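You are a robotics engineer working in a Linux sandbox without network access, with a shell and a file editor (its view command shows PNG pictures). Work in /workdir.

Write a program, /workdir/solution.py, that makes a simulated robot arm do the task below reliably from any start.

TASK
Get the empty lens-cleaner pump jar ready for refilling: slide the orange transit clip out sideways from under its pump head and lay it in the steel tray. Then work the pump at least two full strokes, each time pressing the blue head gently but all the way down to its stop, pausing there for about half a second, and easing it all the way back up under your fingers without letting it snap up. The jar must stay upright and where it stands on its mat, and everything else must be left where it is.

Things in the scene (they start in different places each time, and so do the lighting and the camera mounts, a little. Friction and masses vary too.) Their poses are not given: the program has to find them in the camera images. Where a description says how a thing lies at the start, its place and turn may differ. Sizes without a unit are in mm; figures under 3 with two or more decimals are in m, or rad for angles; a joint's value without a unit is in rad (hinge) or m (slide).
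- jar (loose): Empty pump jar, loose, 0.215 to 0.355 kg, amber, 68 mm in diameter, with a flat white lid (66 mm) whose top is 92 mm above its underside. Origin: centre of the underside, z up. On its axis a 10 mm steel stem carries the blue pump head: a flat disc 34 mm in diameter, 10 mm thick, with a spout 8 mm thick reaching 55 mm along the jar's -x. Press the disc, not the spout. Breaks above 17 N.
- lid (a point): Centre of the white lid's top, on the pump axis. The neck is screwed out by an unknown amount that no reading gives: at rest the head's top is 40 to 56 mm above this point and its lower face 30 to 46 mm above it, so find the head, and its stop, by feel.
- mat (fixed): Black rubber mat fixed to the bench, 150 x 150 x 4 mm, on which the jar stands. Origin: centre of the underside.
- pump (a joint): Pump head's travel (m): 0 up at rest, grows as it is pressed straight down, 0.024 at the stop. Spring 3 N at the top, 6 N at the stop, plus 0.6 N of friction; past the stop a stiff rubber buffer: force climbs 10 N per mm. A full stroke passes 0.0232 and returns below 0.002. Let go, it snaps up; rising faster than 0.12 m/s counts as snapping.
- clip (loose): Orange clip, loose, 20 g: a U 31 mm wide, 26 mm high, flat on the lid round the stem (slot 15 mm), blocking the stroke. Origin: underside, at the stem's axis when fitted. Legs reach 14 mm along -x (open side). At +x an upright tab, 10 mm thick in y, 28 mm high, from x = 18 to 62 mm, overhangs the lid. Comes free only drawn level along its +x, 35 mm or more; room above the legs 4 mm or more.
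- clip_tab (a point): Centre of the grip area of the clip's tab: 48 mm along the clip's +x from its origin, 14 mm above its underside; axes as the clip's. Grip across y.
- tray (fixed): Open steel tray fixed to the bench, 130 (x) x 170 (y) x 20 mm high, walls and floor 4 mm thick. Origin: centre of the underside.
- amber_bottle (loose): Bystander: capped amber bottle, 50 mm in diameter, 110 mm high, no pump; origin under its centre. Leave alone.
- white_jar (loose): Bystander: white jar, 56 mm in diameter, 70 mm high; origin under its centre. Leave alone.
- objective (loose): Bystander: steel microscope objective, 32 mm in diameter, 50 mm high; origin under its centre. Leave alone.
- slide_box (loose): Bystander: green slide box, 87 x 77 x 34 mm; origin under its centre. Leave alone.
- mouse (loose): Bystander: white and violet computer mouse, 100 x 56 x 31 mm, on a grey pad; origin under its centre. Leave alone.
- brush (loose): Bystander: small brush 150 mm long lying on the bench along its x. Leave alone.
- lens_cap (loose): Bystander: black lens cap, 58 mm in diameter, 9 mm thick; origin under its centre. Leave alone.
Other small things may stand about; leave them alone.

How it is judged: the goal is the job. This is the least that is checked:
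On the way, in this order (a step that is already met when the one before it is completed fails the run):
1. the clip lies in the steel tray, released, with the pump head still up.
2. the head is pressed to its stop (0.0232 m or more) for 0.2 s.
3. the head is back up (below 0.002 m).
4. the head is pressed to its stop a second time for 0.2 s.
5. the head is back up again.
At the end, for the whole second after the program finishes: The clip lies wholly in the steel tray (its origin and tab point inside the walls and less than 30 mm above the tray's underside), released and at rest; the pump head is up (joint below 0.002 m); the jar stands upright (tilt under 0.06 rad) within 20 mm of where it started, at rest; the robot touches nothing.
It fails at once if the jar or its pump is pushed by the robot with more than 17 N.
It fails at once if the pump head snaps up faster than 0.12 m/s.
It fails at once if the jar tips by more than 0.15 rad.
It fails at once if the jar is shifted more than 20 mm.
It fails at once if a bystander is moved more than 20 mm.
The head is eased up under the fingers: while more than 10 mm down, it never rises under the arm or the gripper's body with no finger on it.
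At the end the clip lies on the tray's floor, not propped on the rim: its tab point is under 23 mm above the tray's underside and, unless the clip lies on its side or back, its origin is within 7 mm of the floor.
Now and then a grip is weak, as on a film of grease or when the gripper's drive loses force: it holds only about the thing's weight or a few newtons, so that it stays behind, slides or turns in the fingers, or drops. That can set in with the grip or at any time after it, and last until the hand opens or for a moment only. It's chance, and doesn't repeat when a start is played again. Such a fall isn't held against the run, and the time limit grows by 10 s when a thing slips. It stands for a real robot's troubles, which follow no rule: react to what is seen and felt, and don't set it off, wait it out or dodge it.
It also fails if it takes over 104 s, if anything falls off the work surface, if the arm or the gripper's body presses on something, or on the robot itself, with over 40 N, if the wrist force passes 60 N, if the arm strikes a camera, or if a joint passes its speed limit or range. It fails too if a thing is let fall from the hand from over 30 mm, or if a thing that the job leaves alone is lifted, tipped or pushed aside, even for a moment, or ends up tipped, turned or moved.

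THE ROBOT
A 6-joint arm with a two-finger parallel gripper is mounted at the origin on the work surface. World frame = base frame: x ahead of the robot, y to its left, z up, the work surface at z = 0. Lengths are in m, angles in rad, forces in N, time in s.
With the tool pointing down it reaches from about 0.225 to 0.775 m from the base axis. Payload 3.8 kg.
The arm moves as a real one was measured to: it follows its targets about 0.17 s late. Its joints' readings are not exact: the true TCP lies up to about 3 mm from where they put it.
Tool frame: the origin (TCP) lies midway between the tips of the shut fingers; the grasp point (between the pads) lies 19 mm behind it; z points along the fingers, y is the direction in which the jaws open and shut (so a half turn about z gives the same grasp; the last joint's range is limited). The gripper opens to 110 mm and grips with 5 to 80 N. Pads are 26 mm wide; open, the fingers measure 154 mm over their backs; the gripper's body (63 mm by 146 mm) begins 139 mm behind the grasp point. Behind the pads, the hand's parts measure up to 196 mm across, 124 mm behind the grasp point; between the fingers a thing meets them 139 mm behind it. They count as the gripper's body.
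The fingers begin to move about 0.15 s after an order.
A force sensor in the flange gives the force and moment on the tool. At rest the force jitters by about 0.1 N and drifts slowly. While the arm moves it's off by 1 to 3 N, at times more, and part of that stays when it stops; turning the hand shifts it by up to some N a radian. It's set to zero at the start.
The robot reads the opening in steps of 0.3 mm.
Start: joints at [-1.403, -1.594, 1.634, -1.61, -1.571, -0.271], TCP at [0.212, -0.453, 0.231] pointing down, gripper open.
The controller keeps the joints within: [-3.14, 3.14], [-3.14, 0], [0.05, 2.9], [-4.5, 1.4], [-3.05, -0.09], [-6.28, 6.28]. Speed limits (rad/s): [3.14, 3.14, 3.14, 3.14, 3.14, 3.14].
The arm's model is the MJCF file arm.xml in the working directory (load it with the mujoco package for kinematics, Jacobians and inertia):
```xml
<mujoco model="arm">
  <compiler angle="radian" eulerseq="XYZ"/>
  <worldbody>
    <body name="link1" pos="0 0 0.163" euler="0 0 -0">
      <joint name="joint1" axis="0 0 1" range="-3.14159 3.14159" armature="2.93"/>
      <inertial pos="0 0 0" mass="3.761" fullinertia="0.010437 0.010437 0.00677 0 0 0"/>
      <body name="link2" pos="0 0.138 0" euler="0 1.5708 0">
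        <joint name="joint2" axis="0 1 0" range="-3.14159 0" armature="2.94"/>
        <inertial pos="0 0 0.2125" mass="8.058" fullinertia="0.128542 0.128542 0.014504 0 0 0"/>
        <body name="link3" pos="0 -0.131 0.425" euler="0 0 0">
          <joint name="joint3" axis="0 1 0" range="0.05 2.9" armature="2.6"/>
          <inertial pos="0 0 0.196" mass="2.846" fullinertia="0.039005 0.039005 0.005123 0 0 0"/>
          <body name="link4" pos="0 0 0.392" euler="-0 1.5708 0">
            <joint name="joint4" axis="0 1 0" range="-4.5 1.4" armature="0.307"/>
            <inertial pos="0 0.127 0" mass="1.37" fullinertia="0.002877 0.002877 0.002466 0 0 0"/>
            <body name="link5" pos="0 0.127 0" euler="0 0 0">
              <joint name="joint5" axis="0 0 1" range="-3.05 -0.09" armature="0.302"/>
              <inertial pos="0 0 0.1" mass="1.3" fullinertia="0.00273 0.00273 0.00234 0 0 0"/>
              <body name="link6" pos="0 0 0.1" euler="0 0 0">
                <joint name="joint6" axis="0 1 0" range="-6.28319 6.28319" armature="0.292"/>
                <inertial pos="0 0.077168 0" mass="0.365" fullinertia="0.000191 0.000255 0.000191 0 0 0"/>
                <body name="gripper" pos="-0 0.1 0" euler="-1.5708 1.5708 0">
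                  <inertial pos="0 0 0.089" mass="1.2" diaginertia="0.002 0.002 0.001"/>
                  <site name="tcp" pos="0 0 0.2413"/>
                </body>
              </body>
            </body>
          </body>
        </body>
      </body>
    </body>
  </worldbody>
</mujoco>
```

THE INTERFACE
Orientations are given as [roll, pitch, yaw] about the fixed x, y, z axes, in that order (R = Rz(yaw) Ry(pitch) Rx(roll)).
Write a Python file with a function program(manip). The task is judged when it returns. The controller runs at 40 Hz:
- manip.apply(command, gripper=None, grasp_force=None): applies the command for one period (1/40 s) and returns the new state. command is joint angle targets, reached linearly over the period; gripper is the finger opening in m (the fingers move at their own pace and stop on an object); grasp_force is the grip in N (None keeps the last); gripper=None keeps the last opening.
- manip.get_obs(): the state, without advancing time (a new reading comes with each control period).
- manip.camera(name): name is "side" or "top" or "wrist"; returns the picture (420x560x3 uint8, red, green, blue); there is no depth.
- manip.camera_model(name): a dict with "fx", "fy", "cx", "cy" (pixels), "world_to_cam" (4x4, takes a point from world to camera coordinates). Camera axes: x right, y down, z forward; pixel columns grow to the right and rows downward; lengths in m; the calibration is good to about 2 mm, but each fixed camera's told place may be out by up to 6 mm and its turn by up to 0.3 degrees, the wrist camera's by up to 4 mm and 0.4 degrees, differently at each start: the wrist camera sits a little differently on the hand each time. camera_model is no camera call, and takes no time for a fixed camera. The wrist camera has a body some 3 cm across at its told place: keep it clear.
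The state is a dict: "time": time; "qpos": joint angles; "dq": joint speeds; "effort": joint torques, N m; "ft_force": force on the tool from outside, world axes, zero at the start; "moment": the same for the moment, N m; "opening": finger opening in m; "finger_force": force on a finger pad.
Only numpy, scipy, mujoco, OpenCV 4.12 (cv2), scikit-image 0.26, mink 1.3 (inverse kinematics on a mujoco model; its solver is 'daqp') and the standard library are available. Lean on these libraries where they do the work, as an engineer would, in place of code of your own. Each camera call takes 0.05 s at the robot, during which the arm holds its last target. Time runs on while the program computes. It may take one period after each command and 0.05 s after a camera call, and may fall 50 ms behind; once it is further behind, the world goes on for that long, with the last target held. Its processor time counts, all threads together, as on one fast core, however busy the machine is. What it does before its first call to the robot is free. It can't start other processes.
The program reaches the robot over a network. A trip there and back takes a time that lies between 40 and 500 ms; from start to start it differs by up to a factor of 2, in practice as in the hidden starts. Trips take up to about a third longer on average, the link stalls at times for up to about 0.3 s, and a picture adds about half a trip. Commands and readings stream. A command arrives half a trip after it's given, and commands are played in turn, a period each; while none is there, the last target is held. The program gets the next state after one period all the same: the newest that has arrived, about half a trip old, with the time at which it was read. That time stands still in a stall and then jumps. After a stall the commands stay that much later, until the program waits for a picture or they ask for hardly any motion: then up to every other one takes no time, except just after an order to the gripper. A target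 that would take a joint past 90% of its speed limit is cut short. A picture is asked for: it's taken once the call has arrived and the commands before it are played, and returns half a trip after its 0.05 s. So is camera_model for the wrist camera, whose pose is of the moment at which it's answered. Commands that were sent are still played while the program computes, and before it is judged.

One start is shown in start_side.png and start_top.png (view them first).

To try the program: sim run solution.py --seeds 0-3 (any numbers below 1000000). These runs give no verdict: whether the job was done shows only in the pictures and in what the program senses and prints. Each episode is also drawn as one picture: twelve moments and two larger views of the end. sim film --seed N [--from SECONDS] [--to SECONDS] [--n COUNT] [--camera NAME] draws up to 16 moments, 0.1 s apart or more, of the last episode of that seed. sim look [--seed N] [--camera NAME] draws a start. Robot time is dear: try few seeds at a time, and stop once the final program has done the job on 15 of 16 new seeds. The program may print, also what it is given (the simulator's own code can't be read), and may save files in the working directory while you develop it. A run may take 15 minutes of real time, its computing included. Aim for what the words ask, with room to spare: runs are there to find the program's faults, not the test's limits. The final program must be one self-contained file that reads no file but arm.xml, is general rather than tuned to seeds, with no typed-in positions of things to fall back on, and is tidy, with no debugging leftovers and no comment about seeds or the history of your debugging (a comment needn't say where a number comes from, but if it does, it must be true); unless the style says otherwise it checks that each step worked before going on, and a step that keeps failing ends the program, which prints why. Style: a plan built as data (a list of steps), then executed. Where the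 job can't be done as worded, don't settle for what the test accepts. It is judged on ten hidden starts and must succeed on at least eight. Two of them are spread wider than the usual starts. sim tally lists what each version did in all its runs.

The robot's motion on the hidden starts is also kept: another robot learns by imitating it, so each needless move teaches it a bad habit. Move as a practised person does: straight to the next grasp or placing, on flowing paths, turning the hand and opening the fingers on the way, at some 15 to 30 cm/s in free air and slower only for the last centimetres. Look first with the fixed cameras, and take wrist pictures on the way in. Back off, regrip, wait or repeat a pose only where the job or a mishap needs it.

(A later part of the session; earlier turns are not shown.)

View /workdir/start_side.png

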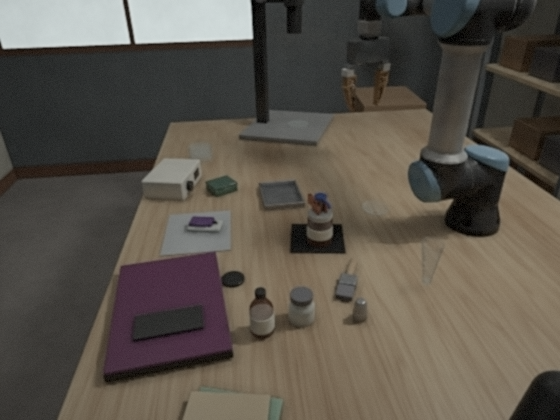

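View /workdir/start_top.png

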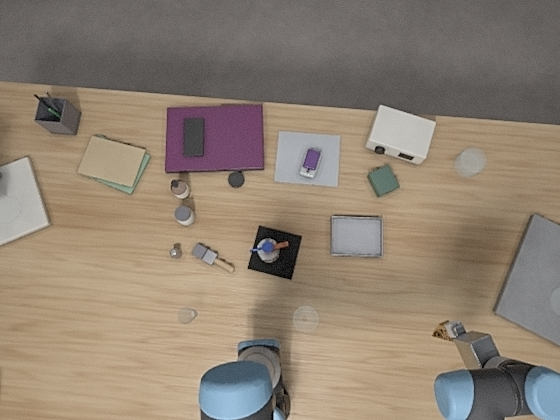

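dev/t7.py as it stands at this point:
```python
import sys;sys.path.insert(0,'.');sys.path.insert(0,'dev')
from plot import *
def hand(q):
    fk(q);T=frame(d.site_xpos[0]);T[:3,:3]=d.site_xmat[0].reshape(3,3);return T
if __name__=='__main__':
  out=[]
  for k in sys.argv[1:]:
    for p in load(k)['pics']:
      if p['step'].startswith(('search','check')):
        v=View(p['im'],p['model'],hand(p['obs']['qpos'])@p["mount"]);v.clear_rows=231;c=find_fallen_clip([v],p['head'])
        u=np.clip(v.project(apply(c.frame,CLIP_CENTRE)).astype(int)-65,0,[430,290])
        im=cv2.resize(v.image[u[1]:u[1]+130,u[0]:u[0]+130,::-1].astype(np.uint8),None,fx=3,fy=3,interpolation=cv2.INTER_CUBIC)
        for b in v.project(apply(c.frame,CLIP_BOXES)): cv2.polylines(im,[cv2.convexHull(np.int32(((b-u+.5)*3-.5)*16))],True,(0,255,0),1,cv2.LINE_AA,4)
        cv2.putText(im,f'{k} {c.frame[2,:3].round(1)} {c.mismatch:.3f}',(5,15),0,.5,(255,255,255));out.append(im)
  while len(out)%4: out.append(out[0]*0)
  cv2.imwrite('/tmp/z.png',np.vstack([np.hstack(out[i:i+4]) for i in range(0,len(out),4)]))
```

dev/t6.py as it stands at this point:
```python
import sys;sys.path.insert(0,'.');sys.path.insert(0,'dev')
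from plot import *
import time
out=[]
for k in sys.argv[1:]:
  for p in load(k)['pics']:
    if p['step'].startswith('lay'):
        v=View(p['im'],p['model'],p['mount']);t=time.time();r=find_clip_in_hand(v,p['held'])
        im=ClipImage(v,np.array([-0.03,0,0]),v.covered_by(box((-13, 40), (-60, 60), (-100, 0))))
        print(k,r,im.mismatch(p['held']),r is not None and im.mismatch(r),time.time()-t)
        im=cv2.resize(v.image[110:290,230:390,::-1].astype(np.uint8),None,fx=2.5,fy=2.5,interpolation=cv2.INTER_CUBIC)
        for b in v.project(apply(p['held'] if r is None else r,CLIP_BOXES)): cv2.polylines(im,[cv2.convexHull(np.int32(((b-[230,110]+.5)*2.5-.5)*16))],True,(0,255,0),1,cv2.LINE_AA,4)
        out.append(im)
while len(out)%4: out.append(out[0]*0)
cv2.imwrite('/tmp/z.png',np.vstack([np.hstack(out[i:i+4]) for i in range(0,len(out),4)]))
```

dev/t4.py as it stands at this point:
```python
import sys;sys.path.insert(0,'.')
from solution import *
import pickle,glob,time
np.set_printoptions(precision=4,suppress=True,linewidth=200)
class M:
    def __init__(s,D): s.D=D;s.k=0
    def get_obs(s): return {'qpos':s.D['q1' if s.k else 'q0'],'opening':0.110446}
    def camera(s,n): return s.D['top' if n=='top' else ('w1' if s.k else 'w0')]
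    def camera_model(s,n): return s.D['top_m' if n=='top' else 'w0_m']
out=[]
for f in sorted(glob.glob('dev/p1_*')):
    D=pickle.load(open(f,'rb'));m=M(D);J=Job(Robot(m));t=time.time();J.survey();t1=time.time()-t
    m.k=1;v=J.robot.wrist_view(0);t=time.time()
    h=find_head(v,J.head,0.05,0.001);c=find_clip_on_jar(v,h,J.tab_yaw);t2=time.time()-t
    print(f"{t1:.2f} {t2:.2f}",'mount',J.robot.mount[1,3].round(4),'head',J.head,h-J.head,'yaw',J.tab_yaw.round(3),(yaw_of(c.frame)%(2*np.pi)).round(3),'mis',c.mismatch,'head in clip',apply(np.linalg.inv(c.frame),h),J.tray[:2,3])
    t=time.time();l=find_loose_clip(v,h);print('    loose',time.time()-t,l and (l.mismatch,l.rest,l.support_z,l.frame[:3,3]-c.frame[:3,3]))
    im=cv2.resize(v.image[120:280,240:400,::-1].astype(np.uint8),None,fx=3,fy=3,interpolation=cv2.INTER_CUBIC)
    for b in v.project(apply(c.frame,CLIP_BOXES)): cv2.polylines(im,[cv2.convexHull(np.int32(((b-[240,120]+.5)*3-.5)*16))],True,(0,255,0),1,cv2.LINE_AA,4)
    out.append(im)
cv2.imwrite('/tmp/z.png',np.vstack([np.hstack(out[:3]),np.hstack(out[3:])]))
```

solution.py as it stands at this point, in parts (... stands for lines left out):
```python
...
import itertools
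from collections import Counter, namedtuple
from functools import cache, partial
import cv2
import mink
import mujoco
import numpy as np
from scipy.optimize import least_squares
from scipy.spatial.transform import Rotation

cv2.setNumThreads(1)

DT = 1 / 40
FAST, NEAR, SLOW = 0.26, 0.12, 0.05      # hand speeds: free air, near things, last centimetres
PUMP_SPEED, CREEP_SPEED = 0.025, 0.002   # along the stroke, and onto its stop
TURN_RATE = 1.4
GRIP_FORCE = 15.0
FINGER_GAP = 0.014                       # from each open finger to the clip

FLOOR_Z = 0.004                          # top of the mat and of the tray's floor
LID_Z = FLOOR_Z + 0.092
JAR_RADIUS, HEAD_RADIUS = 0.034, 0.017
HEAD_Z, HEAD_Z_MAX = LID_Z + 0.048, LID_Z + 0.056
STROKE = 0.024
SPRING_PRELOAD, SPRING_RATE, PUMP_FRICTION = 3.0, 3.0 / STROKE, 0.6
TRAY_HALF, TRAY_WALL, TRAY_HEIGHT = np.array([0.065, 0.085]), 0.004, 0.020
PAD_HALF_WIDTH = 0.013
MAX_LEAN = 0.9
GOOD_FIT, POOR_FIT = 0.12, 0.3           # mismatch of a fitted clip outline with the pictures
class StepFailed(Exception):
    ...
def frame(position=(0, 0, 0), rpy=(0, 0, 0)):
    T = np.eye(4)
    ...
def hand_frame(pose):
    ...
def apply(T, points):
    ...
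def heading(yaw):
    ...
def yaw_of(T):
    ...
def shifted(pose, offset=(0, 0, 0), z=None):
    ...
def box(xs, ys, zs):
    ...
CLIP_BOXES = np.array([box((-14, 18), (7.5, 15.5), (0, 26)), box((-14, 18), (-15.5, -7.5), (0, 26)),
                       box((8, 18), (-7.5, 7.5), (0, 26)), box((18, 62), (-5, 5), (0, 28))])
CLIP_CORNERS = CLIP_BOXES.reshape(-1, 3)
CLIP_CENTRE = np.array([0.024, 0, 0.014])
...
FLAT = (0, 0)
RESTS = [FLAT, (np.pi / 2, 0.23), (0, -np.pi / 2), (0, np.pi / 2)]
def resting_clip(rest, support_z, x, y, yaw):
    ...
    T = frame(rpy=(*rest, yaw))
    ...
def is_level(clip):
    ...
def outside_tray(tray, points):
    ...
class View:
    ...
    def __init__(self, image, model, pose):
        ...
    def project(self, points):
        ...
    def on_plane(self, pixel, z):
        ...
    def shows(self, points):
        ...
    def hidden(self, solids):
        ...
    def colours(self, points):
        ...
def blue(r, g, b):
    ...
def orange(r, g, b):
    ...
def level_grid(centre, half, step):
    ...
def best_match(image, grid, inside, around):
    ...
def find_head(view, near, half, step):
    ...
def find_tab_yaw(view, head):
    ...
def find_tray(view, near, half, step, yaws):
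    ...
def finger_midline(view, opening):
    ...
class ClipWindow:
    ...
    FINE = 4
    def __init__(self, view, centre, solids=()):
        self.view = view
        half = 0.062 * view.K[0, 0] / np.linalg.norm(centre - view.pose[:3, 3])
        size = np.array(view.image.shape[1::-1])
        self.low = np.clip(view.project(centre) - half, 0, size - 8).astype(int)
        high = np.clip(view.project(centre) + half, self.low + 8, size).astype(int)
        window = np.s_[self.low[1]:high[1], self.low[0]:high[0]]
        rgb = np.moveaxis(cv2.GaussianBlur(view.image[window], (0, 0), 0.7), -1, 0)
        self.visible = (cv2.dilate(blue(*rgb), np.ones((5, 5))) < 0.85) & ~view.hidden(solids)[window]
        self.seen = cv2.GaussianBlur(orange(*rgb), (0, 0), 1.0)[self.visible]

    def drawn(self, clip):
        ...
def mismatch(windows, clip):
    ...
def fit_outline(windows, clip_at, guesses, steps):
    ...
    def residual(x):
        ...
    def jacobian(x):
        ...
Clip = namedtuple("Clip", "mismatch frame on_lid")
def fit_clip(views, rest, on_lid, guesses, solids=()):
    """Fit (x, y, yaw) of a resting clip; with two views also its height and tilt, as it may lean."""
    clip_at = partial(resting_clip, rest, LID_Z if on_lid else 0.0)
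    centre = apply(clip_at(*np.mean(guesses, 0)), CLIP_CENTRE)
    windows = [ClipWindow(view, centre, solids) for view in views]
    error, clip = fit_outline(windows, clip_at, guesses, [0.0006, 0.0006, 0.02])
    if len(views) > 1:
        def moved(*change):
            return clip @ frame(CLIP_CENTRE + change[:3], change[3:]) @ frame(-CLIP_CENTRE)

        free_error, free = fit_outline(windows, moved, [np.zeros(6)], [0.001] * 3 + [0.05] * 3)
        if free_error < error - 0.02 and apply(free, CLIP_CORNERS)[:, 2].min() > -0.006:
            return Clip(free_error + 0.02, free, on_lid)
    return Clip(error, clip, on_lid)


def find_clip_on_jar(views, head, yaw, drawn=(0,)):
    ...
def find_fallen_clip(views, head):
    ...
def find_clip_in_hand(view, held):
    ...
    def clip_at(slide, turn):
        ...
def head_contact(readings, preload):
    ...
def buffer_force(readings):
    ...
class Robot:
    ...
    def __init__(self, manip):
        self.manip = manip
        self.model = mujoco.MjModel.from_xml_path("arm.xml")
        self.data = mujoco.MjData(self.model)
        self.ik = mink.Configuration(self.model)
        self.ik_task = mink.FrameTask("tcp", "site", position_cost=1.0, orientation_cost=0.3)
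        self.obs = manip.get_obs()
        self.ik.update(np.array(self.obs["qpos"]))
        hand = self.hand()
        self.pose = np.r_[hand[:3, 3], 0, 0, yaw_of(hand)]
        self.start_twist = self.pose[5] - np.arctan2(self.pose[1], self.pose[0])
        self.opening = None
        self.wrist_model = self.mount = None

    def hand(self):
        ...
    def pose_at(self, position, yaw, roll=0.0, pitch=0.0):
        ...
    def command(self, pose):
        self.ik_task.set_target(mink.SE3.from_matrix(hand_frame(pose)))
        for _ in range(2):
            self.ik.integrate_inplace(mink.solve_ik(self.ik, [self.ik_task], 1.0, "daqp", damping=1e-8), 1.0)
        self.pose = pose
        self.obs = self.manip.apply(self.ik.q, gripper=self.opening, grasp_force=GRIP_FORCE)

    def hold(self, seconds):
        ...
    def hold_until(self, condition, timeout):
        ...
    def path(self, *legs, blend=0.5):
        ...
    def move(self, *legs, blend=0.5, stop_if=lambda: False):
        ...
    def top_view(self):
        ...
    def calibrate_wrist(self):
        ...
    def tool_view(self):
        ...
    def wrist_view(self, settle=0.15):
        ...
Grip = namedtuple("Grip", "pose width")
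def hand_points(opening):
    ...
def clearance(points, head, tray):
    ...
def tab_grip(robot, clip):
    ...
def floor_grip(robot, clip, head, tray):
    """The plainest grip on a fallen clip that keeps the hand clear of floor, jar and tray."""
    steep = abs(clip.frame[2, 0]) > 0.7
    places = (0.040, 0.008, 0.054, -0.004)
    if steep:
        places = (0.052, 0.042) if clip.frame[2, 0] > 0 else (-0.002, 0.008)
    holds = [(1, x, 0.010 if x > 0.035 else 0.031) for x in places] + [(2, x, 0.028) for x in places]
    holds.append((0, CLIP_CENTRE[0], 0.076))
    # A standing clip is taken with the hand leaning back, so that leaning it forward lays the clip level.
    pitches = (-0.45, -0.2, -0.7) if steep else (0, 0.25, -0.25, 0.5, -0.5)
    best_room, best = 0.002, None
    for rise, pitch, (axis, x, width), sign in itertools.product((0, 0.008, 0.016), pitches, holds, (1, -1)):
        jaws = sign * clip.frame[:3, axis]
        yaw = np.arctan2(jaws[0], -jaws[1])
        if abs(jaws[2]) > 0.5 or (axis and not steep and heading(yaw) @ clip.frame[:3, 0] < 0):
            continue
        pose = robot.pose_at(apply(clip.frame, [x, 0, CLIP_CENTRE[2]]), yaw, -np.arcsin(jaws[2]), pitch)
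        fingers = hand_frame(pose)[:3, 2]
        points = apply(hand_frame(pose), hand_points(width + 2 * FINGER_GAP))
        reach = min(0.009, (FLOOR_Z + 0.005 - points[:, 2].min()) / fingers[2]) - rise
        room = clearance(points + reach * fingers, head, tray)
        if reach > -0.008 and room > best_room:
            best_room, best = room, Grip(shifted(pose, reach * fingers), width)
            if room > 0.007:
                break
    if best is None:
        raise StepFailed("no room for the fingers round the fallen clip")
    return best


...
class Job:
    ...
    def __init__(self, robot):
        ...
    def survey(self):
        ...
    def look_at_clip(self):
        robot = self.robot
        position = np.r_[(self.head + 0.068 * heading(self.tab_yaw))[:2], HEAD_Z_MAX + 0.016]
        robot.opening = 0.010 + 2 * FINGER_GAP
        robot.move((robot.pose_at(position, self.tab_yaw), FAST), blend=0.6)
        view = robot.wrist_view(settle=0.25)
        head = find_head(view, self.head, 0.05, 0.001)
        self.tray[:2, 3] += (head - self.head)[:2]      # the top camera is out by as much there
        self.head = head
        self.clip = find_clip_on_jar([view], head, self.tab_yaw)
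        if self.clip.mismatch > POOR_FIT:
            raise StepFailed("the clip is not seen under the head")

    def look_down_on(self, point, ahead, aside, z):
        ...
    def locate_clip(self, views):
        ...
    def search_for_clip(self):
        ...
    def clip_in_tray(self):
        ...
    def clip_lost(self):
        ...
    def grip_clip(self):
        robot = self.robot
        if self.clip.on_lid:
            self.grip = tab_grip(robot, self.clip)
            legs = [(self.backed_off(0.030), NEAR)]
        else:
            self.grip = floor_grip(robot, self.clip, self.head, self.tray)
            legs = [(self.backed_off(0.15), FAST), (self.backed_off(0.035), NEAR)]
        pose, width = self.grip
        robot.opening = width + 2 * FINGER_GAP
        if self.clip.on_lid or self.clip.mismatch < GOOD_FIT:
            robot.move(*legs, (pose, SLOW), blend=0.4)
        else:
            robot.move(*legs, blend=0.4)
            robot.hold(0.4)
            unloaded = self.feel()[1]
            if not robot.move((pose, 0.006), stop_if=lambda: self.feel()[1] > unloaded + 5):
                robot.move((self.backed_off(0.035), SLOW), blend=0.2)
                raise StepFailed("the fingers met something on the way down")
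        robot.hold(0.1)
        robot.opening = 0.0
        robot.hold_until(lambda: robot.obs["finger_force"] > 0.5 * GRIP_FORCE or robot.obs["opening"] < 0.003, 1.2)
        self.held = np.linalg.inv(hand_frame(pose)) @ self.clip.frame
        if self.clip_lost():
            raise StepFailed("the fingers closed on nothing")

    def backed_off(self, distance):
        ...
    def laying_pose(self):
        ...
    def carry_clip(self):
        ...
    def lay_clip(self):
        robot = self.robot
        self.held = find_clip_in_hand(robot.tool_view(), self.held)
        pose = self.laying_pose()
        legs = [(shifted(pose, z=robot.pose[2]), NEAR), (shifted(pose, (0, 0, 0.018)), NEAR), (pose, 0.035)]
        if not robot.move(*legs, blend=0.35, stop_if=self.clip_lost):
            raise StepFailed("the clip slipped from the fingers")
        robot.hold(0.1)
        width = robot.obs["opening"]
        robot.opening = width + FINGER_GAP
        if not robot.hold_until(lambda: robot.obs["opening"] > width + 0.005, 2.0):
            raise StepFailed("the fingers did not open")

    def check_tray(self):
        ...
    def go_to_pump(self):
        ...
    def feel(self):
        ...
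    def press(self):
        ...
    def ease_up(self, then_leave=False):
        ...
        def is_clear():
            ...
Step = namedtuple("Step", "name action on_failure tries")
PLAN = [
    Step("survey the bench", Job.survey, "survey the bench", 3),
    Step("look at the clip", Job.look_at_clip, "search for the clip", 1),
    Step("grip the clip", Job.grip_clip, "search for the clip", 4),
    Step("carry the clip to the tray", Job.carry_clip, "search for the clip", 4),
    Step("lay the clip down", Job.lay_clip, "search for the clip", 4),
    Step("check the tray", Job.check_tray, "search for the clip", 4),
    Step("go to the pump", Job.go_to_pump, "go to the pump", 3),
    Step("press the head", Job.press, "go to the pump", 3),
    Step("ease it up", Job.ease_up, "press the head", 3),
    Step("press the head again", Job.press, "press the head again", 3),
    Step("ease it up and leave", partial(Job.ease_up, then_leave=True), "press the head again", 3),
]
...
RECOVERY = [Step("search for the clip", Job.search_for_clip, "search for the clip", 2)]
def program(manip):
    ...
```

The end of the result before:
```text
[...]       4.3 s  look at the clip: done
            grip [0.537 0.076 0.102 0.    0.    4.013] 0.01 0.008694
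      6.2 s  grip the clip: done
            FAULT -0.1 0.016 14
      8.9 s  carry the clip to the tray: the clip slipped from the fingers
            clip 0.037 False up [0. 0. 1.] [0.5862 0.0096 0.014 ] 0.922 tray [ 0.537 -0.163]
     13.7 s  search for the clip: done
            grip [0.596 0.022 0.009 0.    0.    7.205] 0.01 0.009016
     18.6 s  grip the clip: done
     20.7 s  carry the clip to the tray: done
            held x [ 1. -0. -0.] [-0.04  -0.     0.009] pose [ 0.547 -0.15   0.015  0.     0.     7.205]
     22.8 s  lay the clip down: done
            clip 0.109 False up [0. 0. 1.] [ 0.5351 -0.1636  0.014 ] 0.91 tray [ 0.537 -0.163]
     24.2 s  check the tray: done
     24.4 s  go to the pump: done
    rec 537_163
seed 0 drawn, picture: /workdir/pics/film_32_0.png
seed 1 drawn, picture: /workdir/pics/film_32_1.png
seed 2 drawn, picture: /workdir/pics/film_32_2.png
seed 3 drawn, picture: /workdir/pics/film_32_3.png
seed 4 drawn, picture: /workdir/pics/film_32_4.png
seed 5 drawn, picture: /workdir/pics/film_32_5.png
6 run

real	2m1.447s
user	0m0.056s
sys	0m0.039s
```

```bash
cd /workdir; (cat solution.py dev/wrap.py dev/fault.py; echo "FAULTS={0.141:(0.020,0.016,14),0.213:(0.017,0.02,20),0.007:(0.08,0.0100,6),-0.066:(0.06,0.0100,9),0.178:(0.06,0.00993,25),0.114:(0.020,0.016,14)}") > dev/runf.py; time sim run dev/runf.py --seeds 0-5 | grep -v "survey\|head \[\|look at\|drawn"; python dev/t7.py 512_356 563_219 479_373 514_257 532_175 537_163
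```

View /tmp/z.png

```text
seed 0: ran (31.09 s, 0.07 s of it while the program computed)
  peaks (forces smoothed over 0.04 s; joint_speed as a share of its limit): {'wrist_N': 2.03, 'joint_speed': 0.52}
  printed:
            clip 0.059 True up [0. 0. 1.] [0.5561 0.1158 0.11  ] -1.602 tray [ 0.512 -0.356]
            grip [0.555 0.094 0.102 0.    0.    4.681] 0.01 0.008694
      6.4 s  grip the clip: done
            FAULT 0.02 0.016 14
      8.2 s  carry the clip to the tray: the clip slipped from the fingers
            clip 0.031 False up [-0.23  0.97  0.  ] [0.5998 0.0749 0.0137] -0.284 tray [ 0.512 -0.356]
     10.0 s  search for the clip: done
            grip [ 0.615  0.071  0.009 -0.     0.     5.999] 0.028 0.02415
     13.8 s  grip the clip: done
     15.1 s  carry the clip to the tray: the clip slipped from the fingers
            clip 0.031 False up [-0.23  0.97  0.  ] [0.5968 0.07   0.0137] -0.244 tray [ 0.512 -0.356]
     17.9 s  search for the clip: done
            grip [ 0.612  0.066  0.009 -0.     0.     6.039] 0.028 0.024472
     21.6 s  grip the clip: done
     25.0 s  carry the clip to the tray: done
            held x [ 0.97 -0.   -0.25] [-0.034 -0.014  0.008] pose [ 0.523 -0.359  0.02   0.     0.253  6.039]
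     27.7 s  lay the clip down: done
            clip 0.023 False up [-0.23  0.97  0.  ] [ 0.5152 -0.3551  0.0137] -0.259 tray [ 0.512 -0.356]
     29.4 s  check the tray: done
     29.6 s  go to the pump: done
    rec 512_356
seed 1: ran (37.7 s, 0.45 s of it while the program computed)
  peaks (forces smoothed over 0.04 s; joint_speed as a share of its limit): {'wrist_N': 1.5, 'joint_speed': 0.59}
  printed:
            clip 0.115 True up [0. 0. 1.] [0.5065 0.1907 0.11  ] -1.167 tray [ 0.563 -0.219]
            grip [0.515 0.17  0.102 0.    0.    5.116] 0.01 0.009016
      6.2 s  grip the clip: done
            FAULT 0.017 0.02 20
      7.9 s  carry the clip to the tray: the clip slipped from the fingers
            clip 0.12 False up [ 1.   -0.01  0.  ] [0.5208 0.1665 0.0525] -1.805 tray [ 0.563 -0.219]
     11.3 s  search for the clip: done
            grip [ 5.200e-01  1.620e-01  8.600e-02 -1.000e-03 -7.000e-01  7.749e+00] 0.028 0.0019320000000000001
     22.2 s  grip the clip: the fingers closed on nothing
            clip 0.049 False up [-0.23  0.97  0.  ] [0.5603 0.1931 0.0137] 0.729 tray [ 0.563 -0.219]
     25.6 s  search for the clip: done
            grip [ 0.582  0.213  0.009 -0.     0.     7.012] 0.028 0.02415
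     29.5 s  grip the clip: done
     32.8 s  carry the clip to the tray: done
            held x [0.97 0.   0.23] [-0.053 -0.014 -0.01 ] pose [ 0.585 -0.199  0.023  0.    -0.23   7.012]
     34.8 s  lay the clip down: done
            clip 0.038 False up [-0.23  0.97  0.  ] [ 0.5672 -0.2142  0.0137] 0.706 tray [ 0.563 -0.219]
     36.1 s  check the tray: done
     36.2 s  go to the pump: done
    rec 563_219
seed 2: ran (13.84 s)
  peaks (forces smoothed over 0.04 s; joint_speed as a share of its limit): {'wrist_N': 1.4, 'joint_speed': 0.19}
  printed:
            clip 0.058 True up [0. 0. 1.] [ 0.5602 -0.0087  0.11  ] -2.489 tray [ 0.479 -0.373]
            grip [ 0.543 -0.022  0.102  0.     0.     3.794] 0.01 0.009016
      5.7 s  grip the clip: done
            FAULT 0.08 0.01 6
      8.8 s  carry the clip to the tray: done
            held x [ 1. -0.  0.] [-0.046  0.     0.006] pose [ 0.462 -0.386  0.012  0.    -0.     3.794]
     10.8 s  lay the clip down: done
            clip 0.035 False up [0. 0. 1.] [ 0.4786 -0.3748  0.014 ] -2.488 tray [ 0.479 -0.373]
     12.3 s  check the tray: done
     12.4 s  go to the pump: done
    rec 479_373
seed 3: ran (13.35 s)
  peaks (forces smoothed over 0.04 s; joint_speed as a share of its limit): {'wrist_N': 2.11, 'joint_speed': 0.34}
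  printed:
            clip 0.038 True up [0. 0. 1.] [ 0.5769 -0.0888  0.11  ] -1.972 tray [ 0.514 -0.257]
            grip [ 0.568 -0.109  0.102  0.     0.     4.311] 0.01 0.009016
      5.5 s  grip the clip: done
            FAULT 0.06 0.01 9
      7.5 s  carry the clip to the tray: done
            held x [ 0.5   0.   -0.87] [-0.017 -0.     0.053] pose [ 0.5   -0.284  0.027  0.     0.9    4.249]
     10.1 s  lay the clip down: done
            clip 0.073 False up [0. 0. 1.] [ 0.5144 -0.2609  0.014 ] -2.062 tray [ 0.514 -0.257]
     11.8 s  check the tray: done
     11.9 s  go to the pump: done
    rec 514_257
seed 4: ran (14.27 s)
  peaks (forces smoothed over 0.04 s; joint_speed as a share of its limit): {'wrist_N': 1.4, 'joint_speed': 0.21}
  printed:
            clip 0.058 True up [0. 0. 1.] [0.5255 0.1551 0.11  ] -1.946 tray [ 0.532 -0.175]
            grip [0.517 0.135 0.102 0.    0.    4.337] 0.01 0.009016
      6.4 s  grip the clip: done
            FAULT 0.06 0.00993 25
      9.2 s  carry the clip to the tray: done
            held x [1. 0. 0.] [-0.046  0.     0.006] pose [ 0.524 -0.195  0.012  0.    -0.     4.337]
     11.2 s  lay the clip down: done
            clip 0.065 False up [0. 0. 1.] [ 0.5317 -0.1768  0.014 ] -1.949 tray [ 0.532 -0.175]
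     12.7 s  check the tray: done
     12.8 s  go to the pump: done
    rec 532_175
seed 5: ran (13.99 s, 0.05 s of it while the program computed)
  peaks (forces smoothed over 0.04 s; joint_speed as a share of its limit): {'wrist_N': 19.18, 'joint_speed': 0.2}
  printed:
            clip 0.049 True up [0. 0. 1.] [0.5509 0.0931 0.11  ] -2.27 tray [ 0.537 -0.163]
            grip [0.537 0.076 0.102 0.    0.    4.013] 0.01 0.008694
      6.2 s  grip the clip: done
            FAULT 0.02 0.016 14
      8.7 s  carry the clip to the tray: done
            held x [ 0.99 -0.    0.1 ] [-0.069  0.    -0.001] pose [ 0.508 -0.198  0.012  0.    -0.101  4.013]
     10.9 s  lay the clip down: done
            clip 0.107 False up [0. 0. 1.] [ 0.5381 -0.1634  0.014 ] -2.286 tray [ 0.537 -0.163]
     12.4 s  check the tray: done
     12.5 s  go to the pump: done
    rec 537_163
6 run

real	1m26.679s
user	0m0.071s
sys	0m0.017s
```

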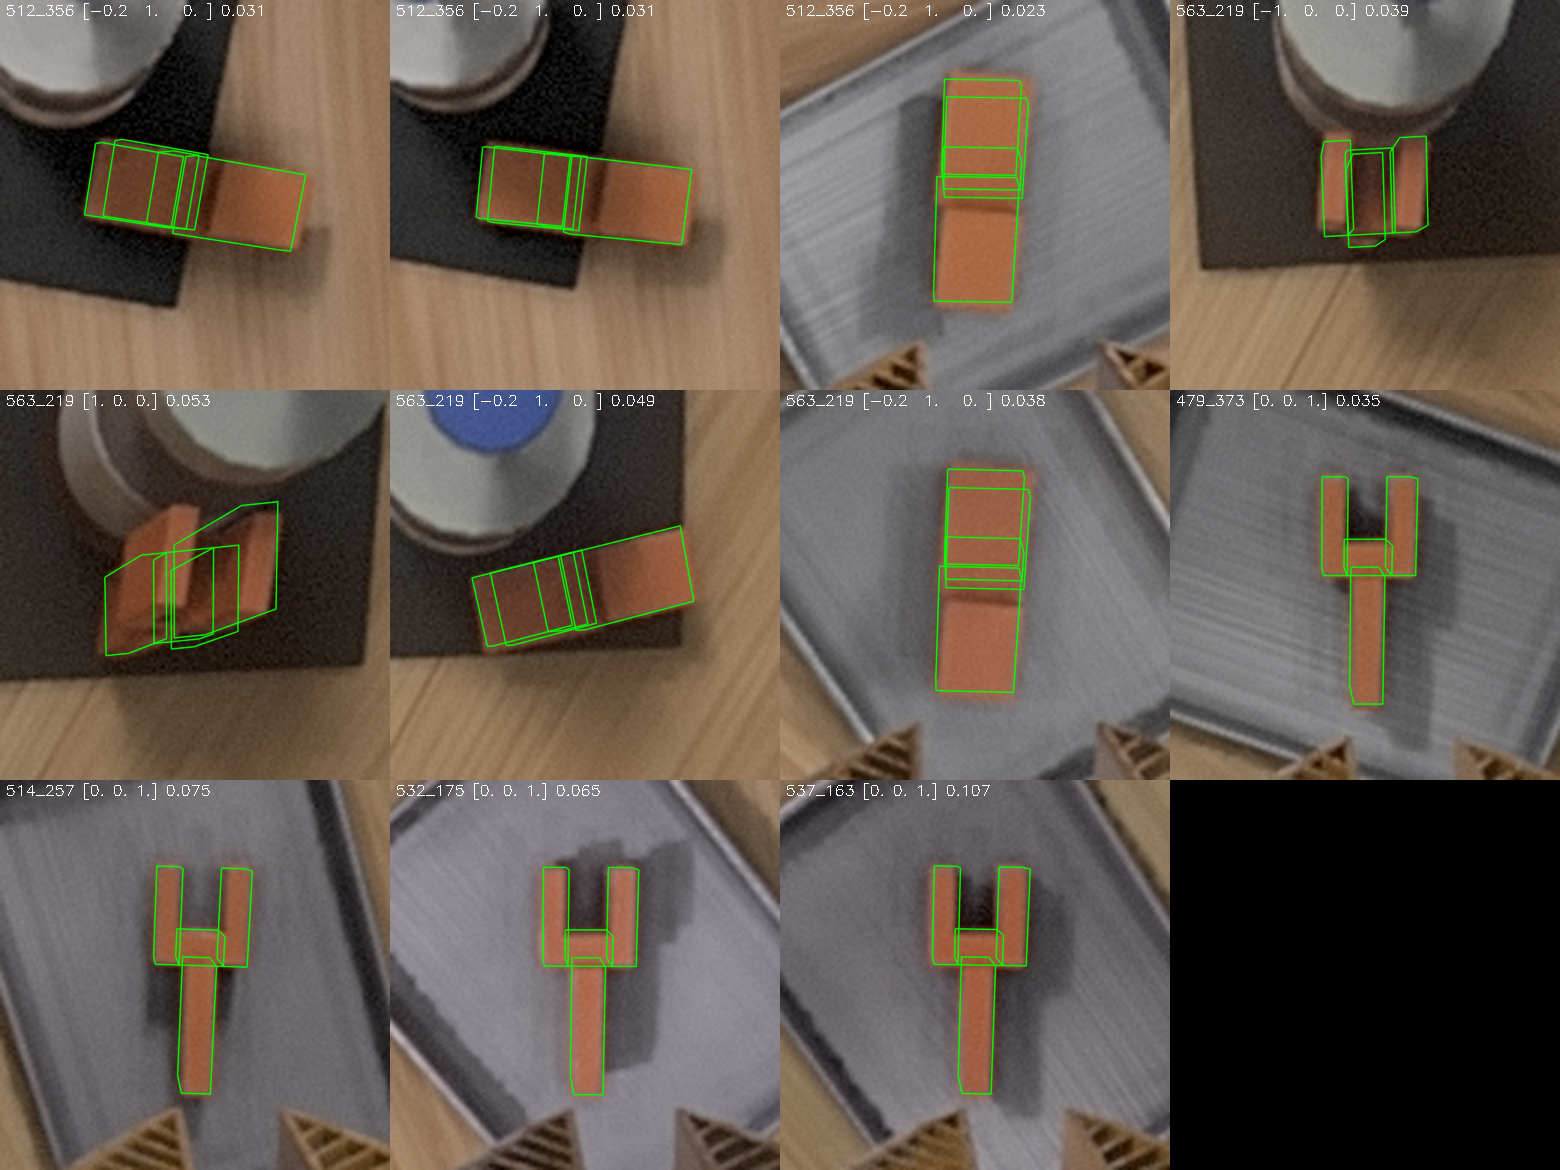

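```bash
cd /workdir; for k in 512_356 537_163 563_219 514_257; do cp dev/rec/$k.pkl dev/rec/f3_$k.pkl; done; python dev/plot.py grip,carry,lay f3_512_356 f3_537_163
cat > dev/t9.py <<'E'
import sys;sys.path.insert(0,'.');sys.path.insert(0,'dev')
from t7 import *
import solution,time
P=[p for p in load(sys.argv[1])['pics'] if p['step'].startswith('search')][int(sys.argv[2]):][:2]
V=[]
for p in P:
    v=View(p['im'],p['model'],hand(p['obs']['qpos'])@p['mount']);v.clear_rows=231;V.append(v)
f0=solution.fit_clip;out=[]
def f(*a,**k):
    c=f0(*a,**k);print(np.round(a[1],2),round(float(c.mismatch),3),c.frame[2,:3].round(2),apply(c.frame,CLIP_CENTRE).round(4),apply(c.frame,CLIP_CORNERS)[:,2].min().round(4))
    row=[]
    for v in V:
        u=np.clip(v.project(apply(c.frame,CLIP_CENTRE)).astype(int)-50,0,[430,290])
        im=cv2.resize(v.image[u[1]:u[1]+100,u[0]:u[0]+100,::-1].astype(np.uint8),None,fx=3,fy=3,interpolation=cv2.INTER_CUBIC)
        for b in v.project(apply(c.frame,CLIP_BOXES)): cv2.polylines(im,[cv2.convexHull(np.int32(((b-u+.5)*3-.5)*16))],True,(0,255,0),1,cv2.LINE_AA,4)
        o=cv2.resize(np.uint8(255*orange(*np.moveaxis(cv2.GaussianBlur(v.image,(0,0),.7),-1,0)))[u[1]:u[1]+100,u[0]:u[0]+100],None,fx=3,fy=3)
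        row+=[im,np.dstack([o]*3)]
    out.append(np.hstack(row));return c
solution.fit_clip=f
t=time.time();find_fallen_clip(V,P[0]['head']);print(time.time()-t)
cv2.imwrite('/tmp/z.png',np.vstack(out[:4]))
E
python dev/t9.py f3_563_219 0
```

View /tmp/z.png

View /tmp/p.png

```text
[0 0] 0.3 [0. 0. 1.] [0.5374 0.1828 0.014 ] 0.0
[1.57 0.23] 0.169 [-0.59  0.81  0.02] [0.5346 0.1785 0.0257] -0.001
[ 0.   -1.57] 0.12 [ 1.   -0.01  0.  ] [0.5208 0.1665 0.0525] 0.0143
[0.   1.57] 0.131 [-1. -0.  0.] [0.5222 0.1672 0.038 ] 0.0
0.5145285129547119
```

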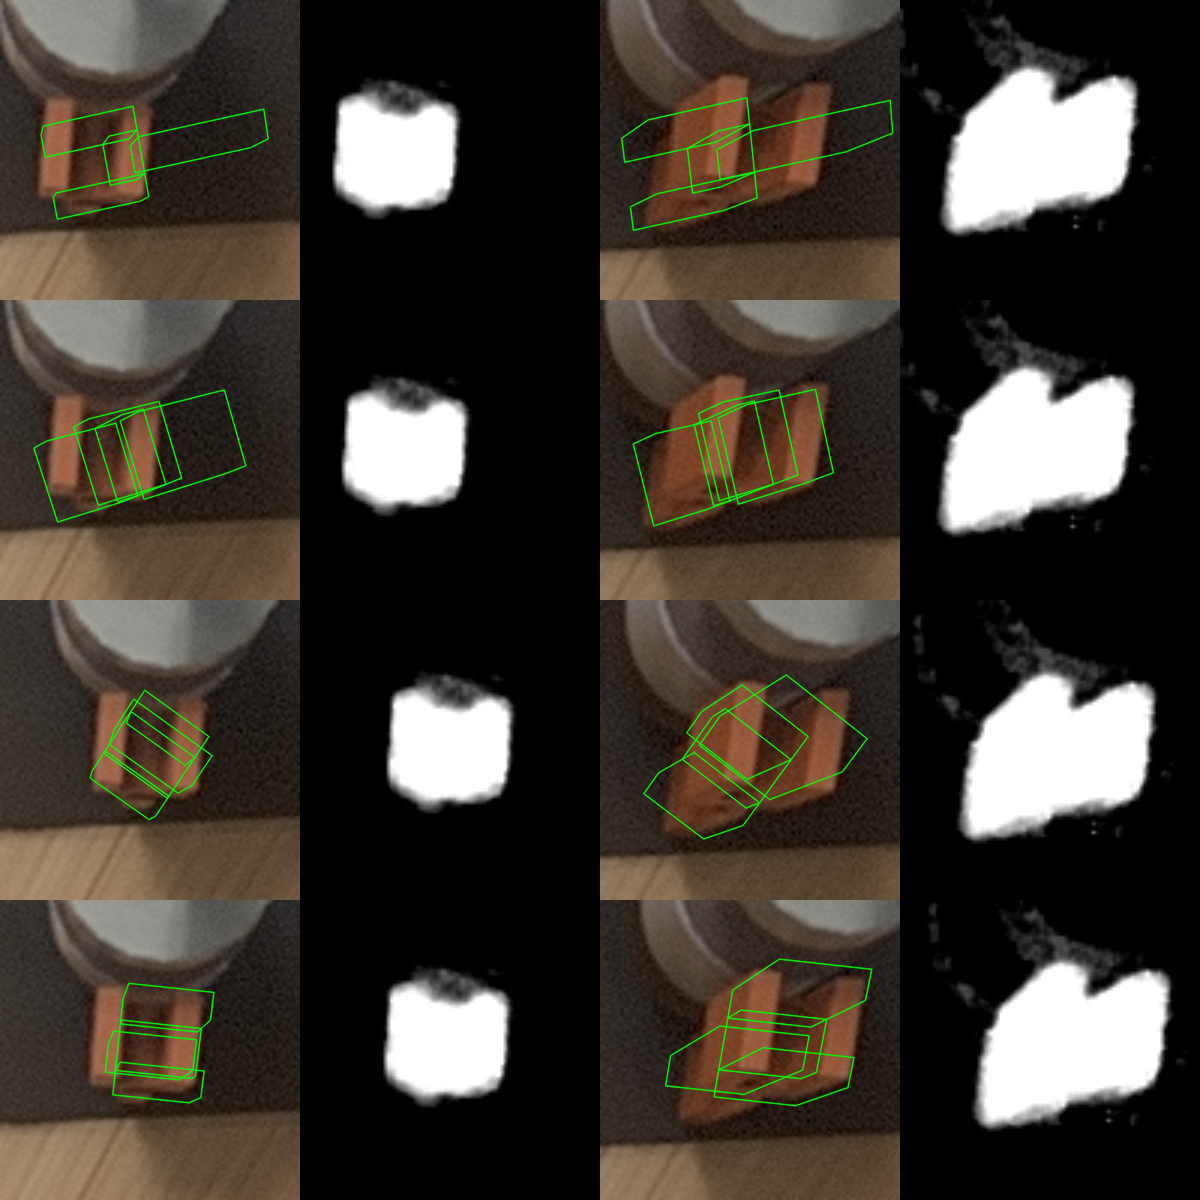

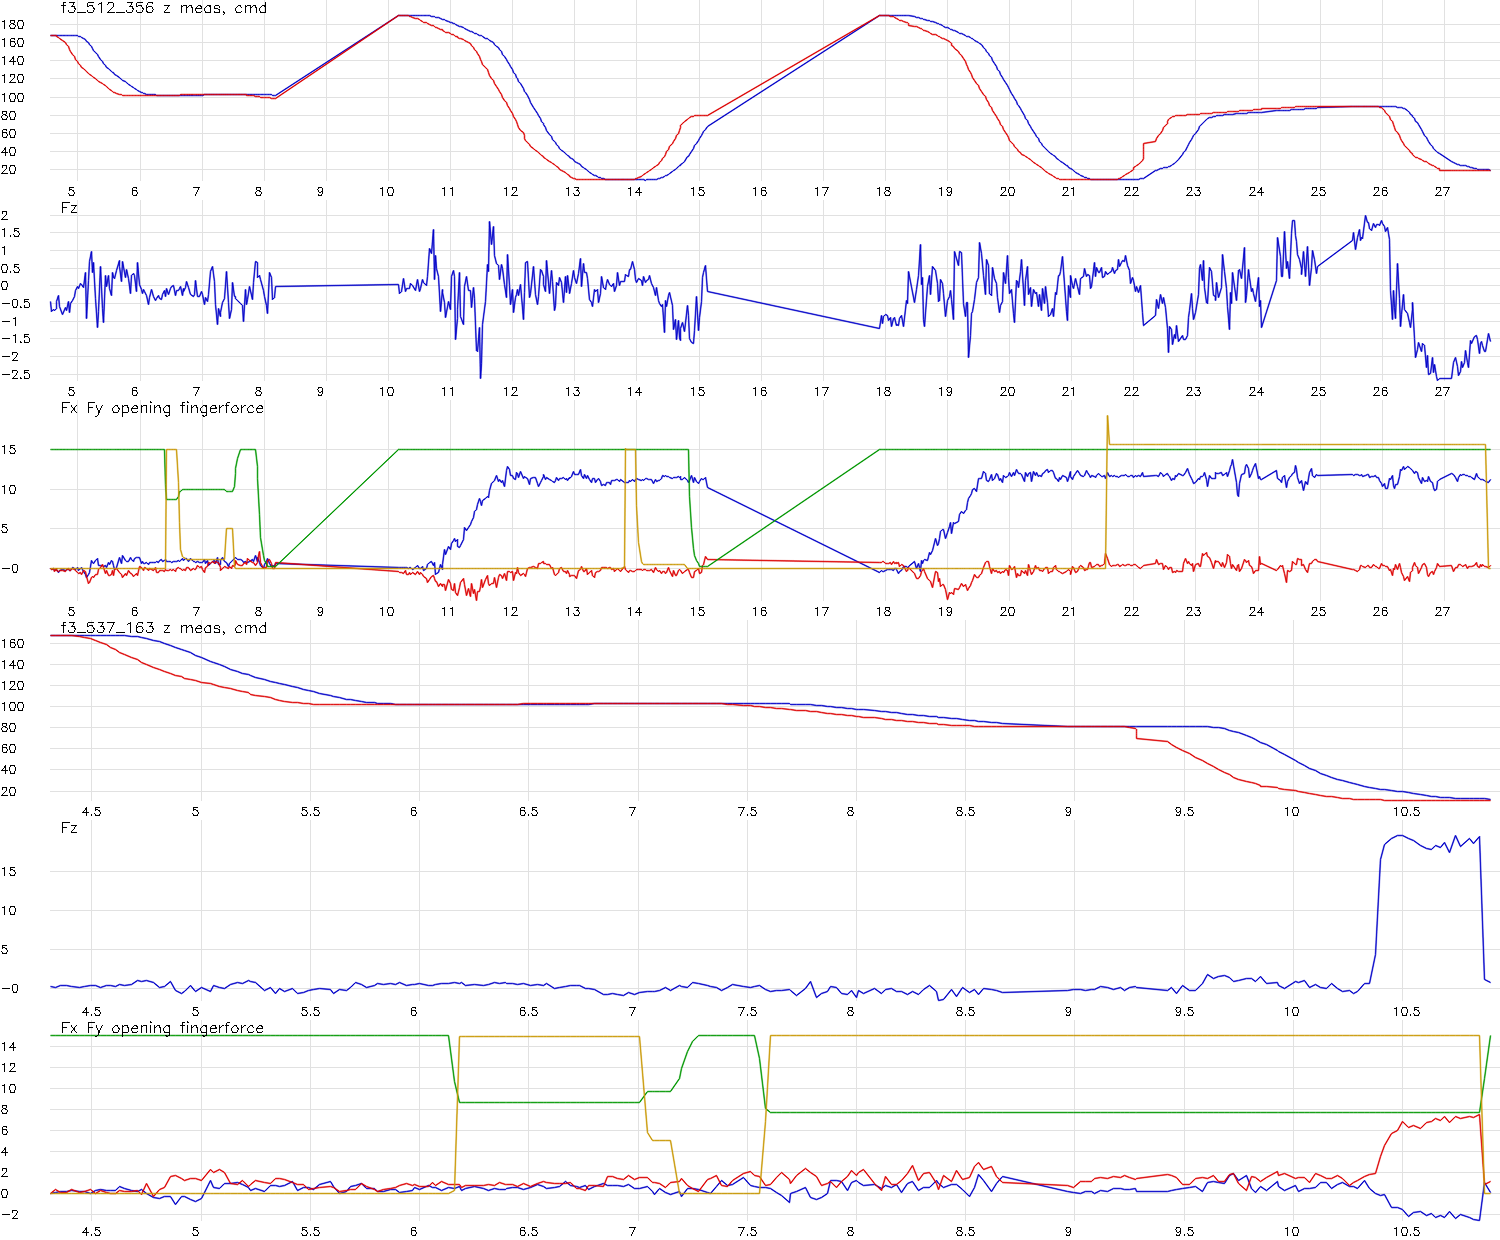

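```bash
cd /workdir; python - <<'E'
s=open('solution.py').read()
def rep(a,b):
    global s
    assert s.count(a)==1,(s.count(a),a)
    s=s.replace(a,b)
rep('''        self.seen = cv2.GaussianBlur(orange(*rgb), (0, 0), 1.0)[self.visible]
''','''        # Colour bleeds over the outline: put the edge where it has fallen to half its height nearby.
        chroma = (rgb[0] - 2 * rgb[1] + rgb[2]) * (rgb[1] > rgb[2])
        share = chroma / np.maximum(cv2.dilate(chroma, np.ones((7, 7))), 1)
        seen = np.minimum(orange(*rgb), np.clip((share - 0.25) / 0.35, 0, 1))
        self.seen = cv2.GaussianBlur(seen, (0, 0), 1.0)[self.visible]
''')
rep('''    error, clip = fit_outline(windows, clip_at, guesses, [0.0006, 0.0006, 0.02])
    if len(views) > 1:
''','''    groups = np.array_split(guesses, 1 if len(views) == 1 else 4)
    error, clip = min((fit_outline(windows, clip_at, group, [0.0006, 0.0006, 0.02]) for group in groups),
                      key=lambda fit: fit[0])
    if len(views) > 1:
''')
rep('''        if free_error < error - 0.02 and apply(free, CLIP_CORNERS)[:, 2].min() > -0.006:
''','''        supported = on_lid or abs(apply(free, CLIP_CORNERS)[:, 2].min() - FLOOR_Z / 2) < 0.007
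        if supported and free_error < error - 0.02:
''')
rep("GRIP_FORCE = 15.0\n","GRIP_FORCE, LIGHT_GRIP_FORCE = 15.0, 5.0\n")
rep("        self.opening = None\n","        self.opening, self.grip_force = None, GRIP_FORCE\n")
rep("grasp_force=GRIP_FORCE)","grasp_force=self.grip_force)")
rep('''        robot.opening = 0.0
        robot.hold_until''','''        robot.opening, robot.grip_force = 0.0, GRIP_FORCE
        robot.hold_until''')
rep('''        self.held = find_clip_in_hand(robot.tool_view(), self.held)
''','''        held = find_clip_in_hand(robot.tool_view(), self.held)
        if held is not self.held:
            print("the clip has shifted in the fingers")
            self.held = held
            robot.grip_force = LIGHT_GRIP_FORCE     # so that it gives way if it meets the floor early
''')
rep("[(2, x, 0.028) for x in places]","[(2, x, 0.028) for x in (places if steep else (0.016, *places))]")
open('solution.py','w').write(s)
E
python dev/t9.py f3_563_219 0; cp /tmp/z.png /tmp/z1.png; sed -i 's/^    t=time.time();l=find_loose.*$//; s/find_clip_on_jar(v,/find_clip_on_jar([v],/' dev/t4.py; python dev/t4.py;  cp /tmp/z.png /tmp/z2.png
cat > dev/t6.py <<'E'
import sys;sys.path.insert(0,'.');sys.path.insert(0,'dev')
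from t7 import *
import time,glob
out=[]
for k in sys.argv[1:]:
  for p in load(k)['pics']:
    if p['step'].startswith(('look','check')):
        v=View(p['im'],p['model'],hand(p['obs']['qpos'])@p['mount']);v.clear_rows=231
        if p['step'][0]=='c': print(k,'check',find_fallen_clip([v],p['head']).mismatch)
        else:
            h=find_head(v,p['head'],.05,.001);c=find_clip_on_jar([v],h,yaw_of(hand(p['obs']['qpos'])));print(k,'look',c.mismatch,yaw_of(c.frame),apply(np.linalg.inv(c.frame),h).round(4))
    if p['step'].startswith('lay'):
        v=View(p['im'],p['model'],p['mount']);v.clear_rows=231;t=time.time();r=find_clip_in_hand(v,p['held'])
        w=[ClipWindow(v,np.array([-0.03,0,0]))]
        print(k,'lay',r is p['held'],mismatch(w,p['held']),mismatch(w,r),time.time()-t)
E
python dev/t6.py f3_512_356 f3_537_163 f3_563_219 f3_514_257 479_373 532_175
```

View /tmp/z1.png

```text
[0 0] 0.297 [0. 0. 1.] [0.5267 0.1898 0.014 ] 0.0
[1.57 0.23] 0.174 [-0.6   0.8   0.01] [0.5348 0.179  0.0241] -0.0027
[ 0.   -1.57] 0.074 [ 1.   -0.05  0.06] [0.5247 0.1673 0.0485] 0.009
[0.   1.57] 0.028 [-1. -0.  0.] [0.5206 0.1646 0.038 ] 0.0
1.275588035583496
0.08 0.05 mount 0.0196 head [0.49  0.224 0.144] [ 0.006 -0.011  0.   ] yaw 5.201 5.099 mis 0.08233094 head in clip [-0.0012 -0.0014  0.048 ] [ 0.557 -0.208]
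0.10 0.05 mount 0.022 head [0.53  0.18  0.144] [ 0.004 -0.002  0.   ] yaw 4.328 4.328 mis 0.04432502 head in clip [-0.0013 -0.0003  0.048 ] [ 0.527 -0.173]
0.09 0.04 mount 0.0232 head [0.562 0.112 0.144] [0.005 0.002 0.   ] yaw 4.084 4.014 mis 0.022674799 head in clip [-0.0028 -0.0009  0.048 ] [ 0.533 -0.165]
0.07 0.04 mount 0.0233 head [0.562 0.148 0.144] [-0.005 -0.006  0.   ] yaw 4.573 4.667 mis 0.04357581 head in clip [-0.0023 -0.0008  0.048 ] [ 0.517 -0.349]
0.07 0.04 mount 0.0223 head [ 0.586 -0.068  0.144] [-0.001  0.002  0.   ] yaw 4.294 4.314 mis 0.030298758 head in clip [-0.0009 -0.0008  0.048 ] [ 0.514 -0.259]
0.08 0.05 mount 0.0231 head [0.586 0.012 0.144] [-0.006 -0.004  0.   ] yaw 3.805 3.814 mis 0.05189021 head in clip [-0.0023 -0.0005  0.048 ] [ 0.485 -0.368]
f3_512_356 look 0.03818206 -1.6088664134364228 [-0.0012  0.0001  0.048 ]
f3_512_356 lay False 0.10478093 0.0117677795 0.06028604507446289
f3_512_356 check 0.022891926
f3_537_163 look 0.023480097 -2.263993137263819 [-0.0017 -0.0016  0.048 ]
f3_537_163 lay False 0.46871537 0.026313992 0.09922313690185547
f3_537_163 check 0.07110312
f3_563_219 look 0.08866386 -1.1664840892684432 [-0.0005 -0.0008  0.048 ]
f3_563_219 lay True 0.051861957 0.051861957 0.058950185775756836
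f3_563_219 check 0.03825643
f3_514_257 look 0.024735035 -1.967030066614856 [-0.0005 -0.0004  0.048 ]
f3_514_257 lay False 0.3150514 0.016411701 0.05676865577697754
f3_514_257 check 0.06322198
479_373 look 0.03554089 -2.4848922422967687 [-0.0011 -0.0004  0.048 ]
479_373 lay True 0.015374309 0.015374309 0.05391383171081543
479_373 check 0.02848634
532_175 look 0.0456121 -1.9451196233303947 [-0.0009  0.0005  0.048 ]
532_175 lay True 0.01605368 0.01605368 0.08628010749816895
532_175 check 0.054463383
```

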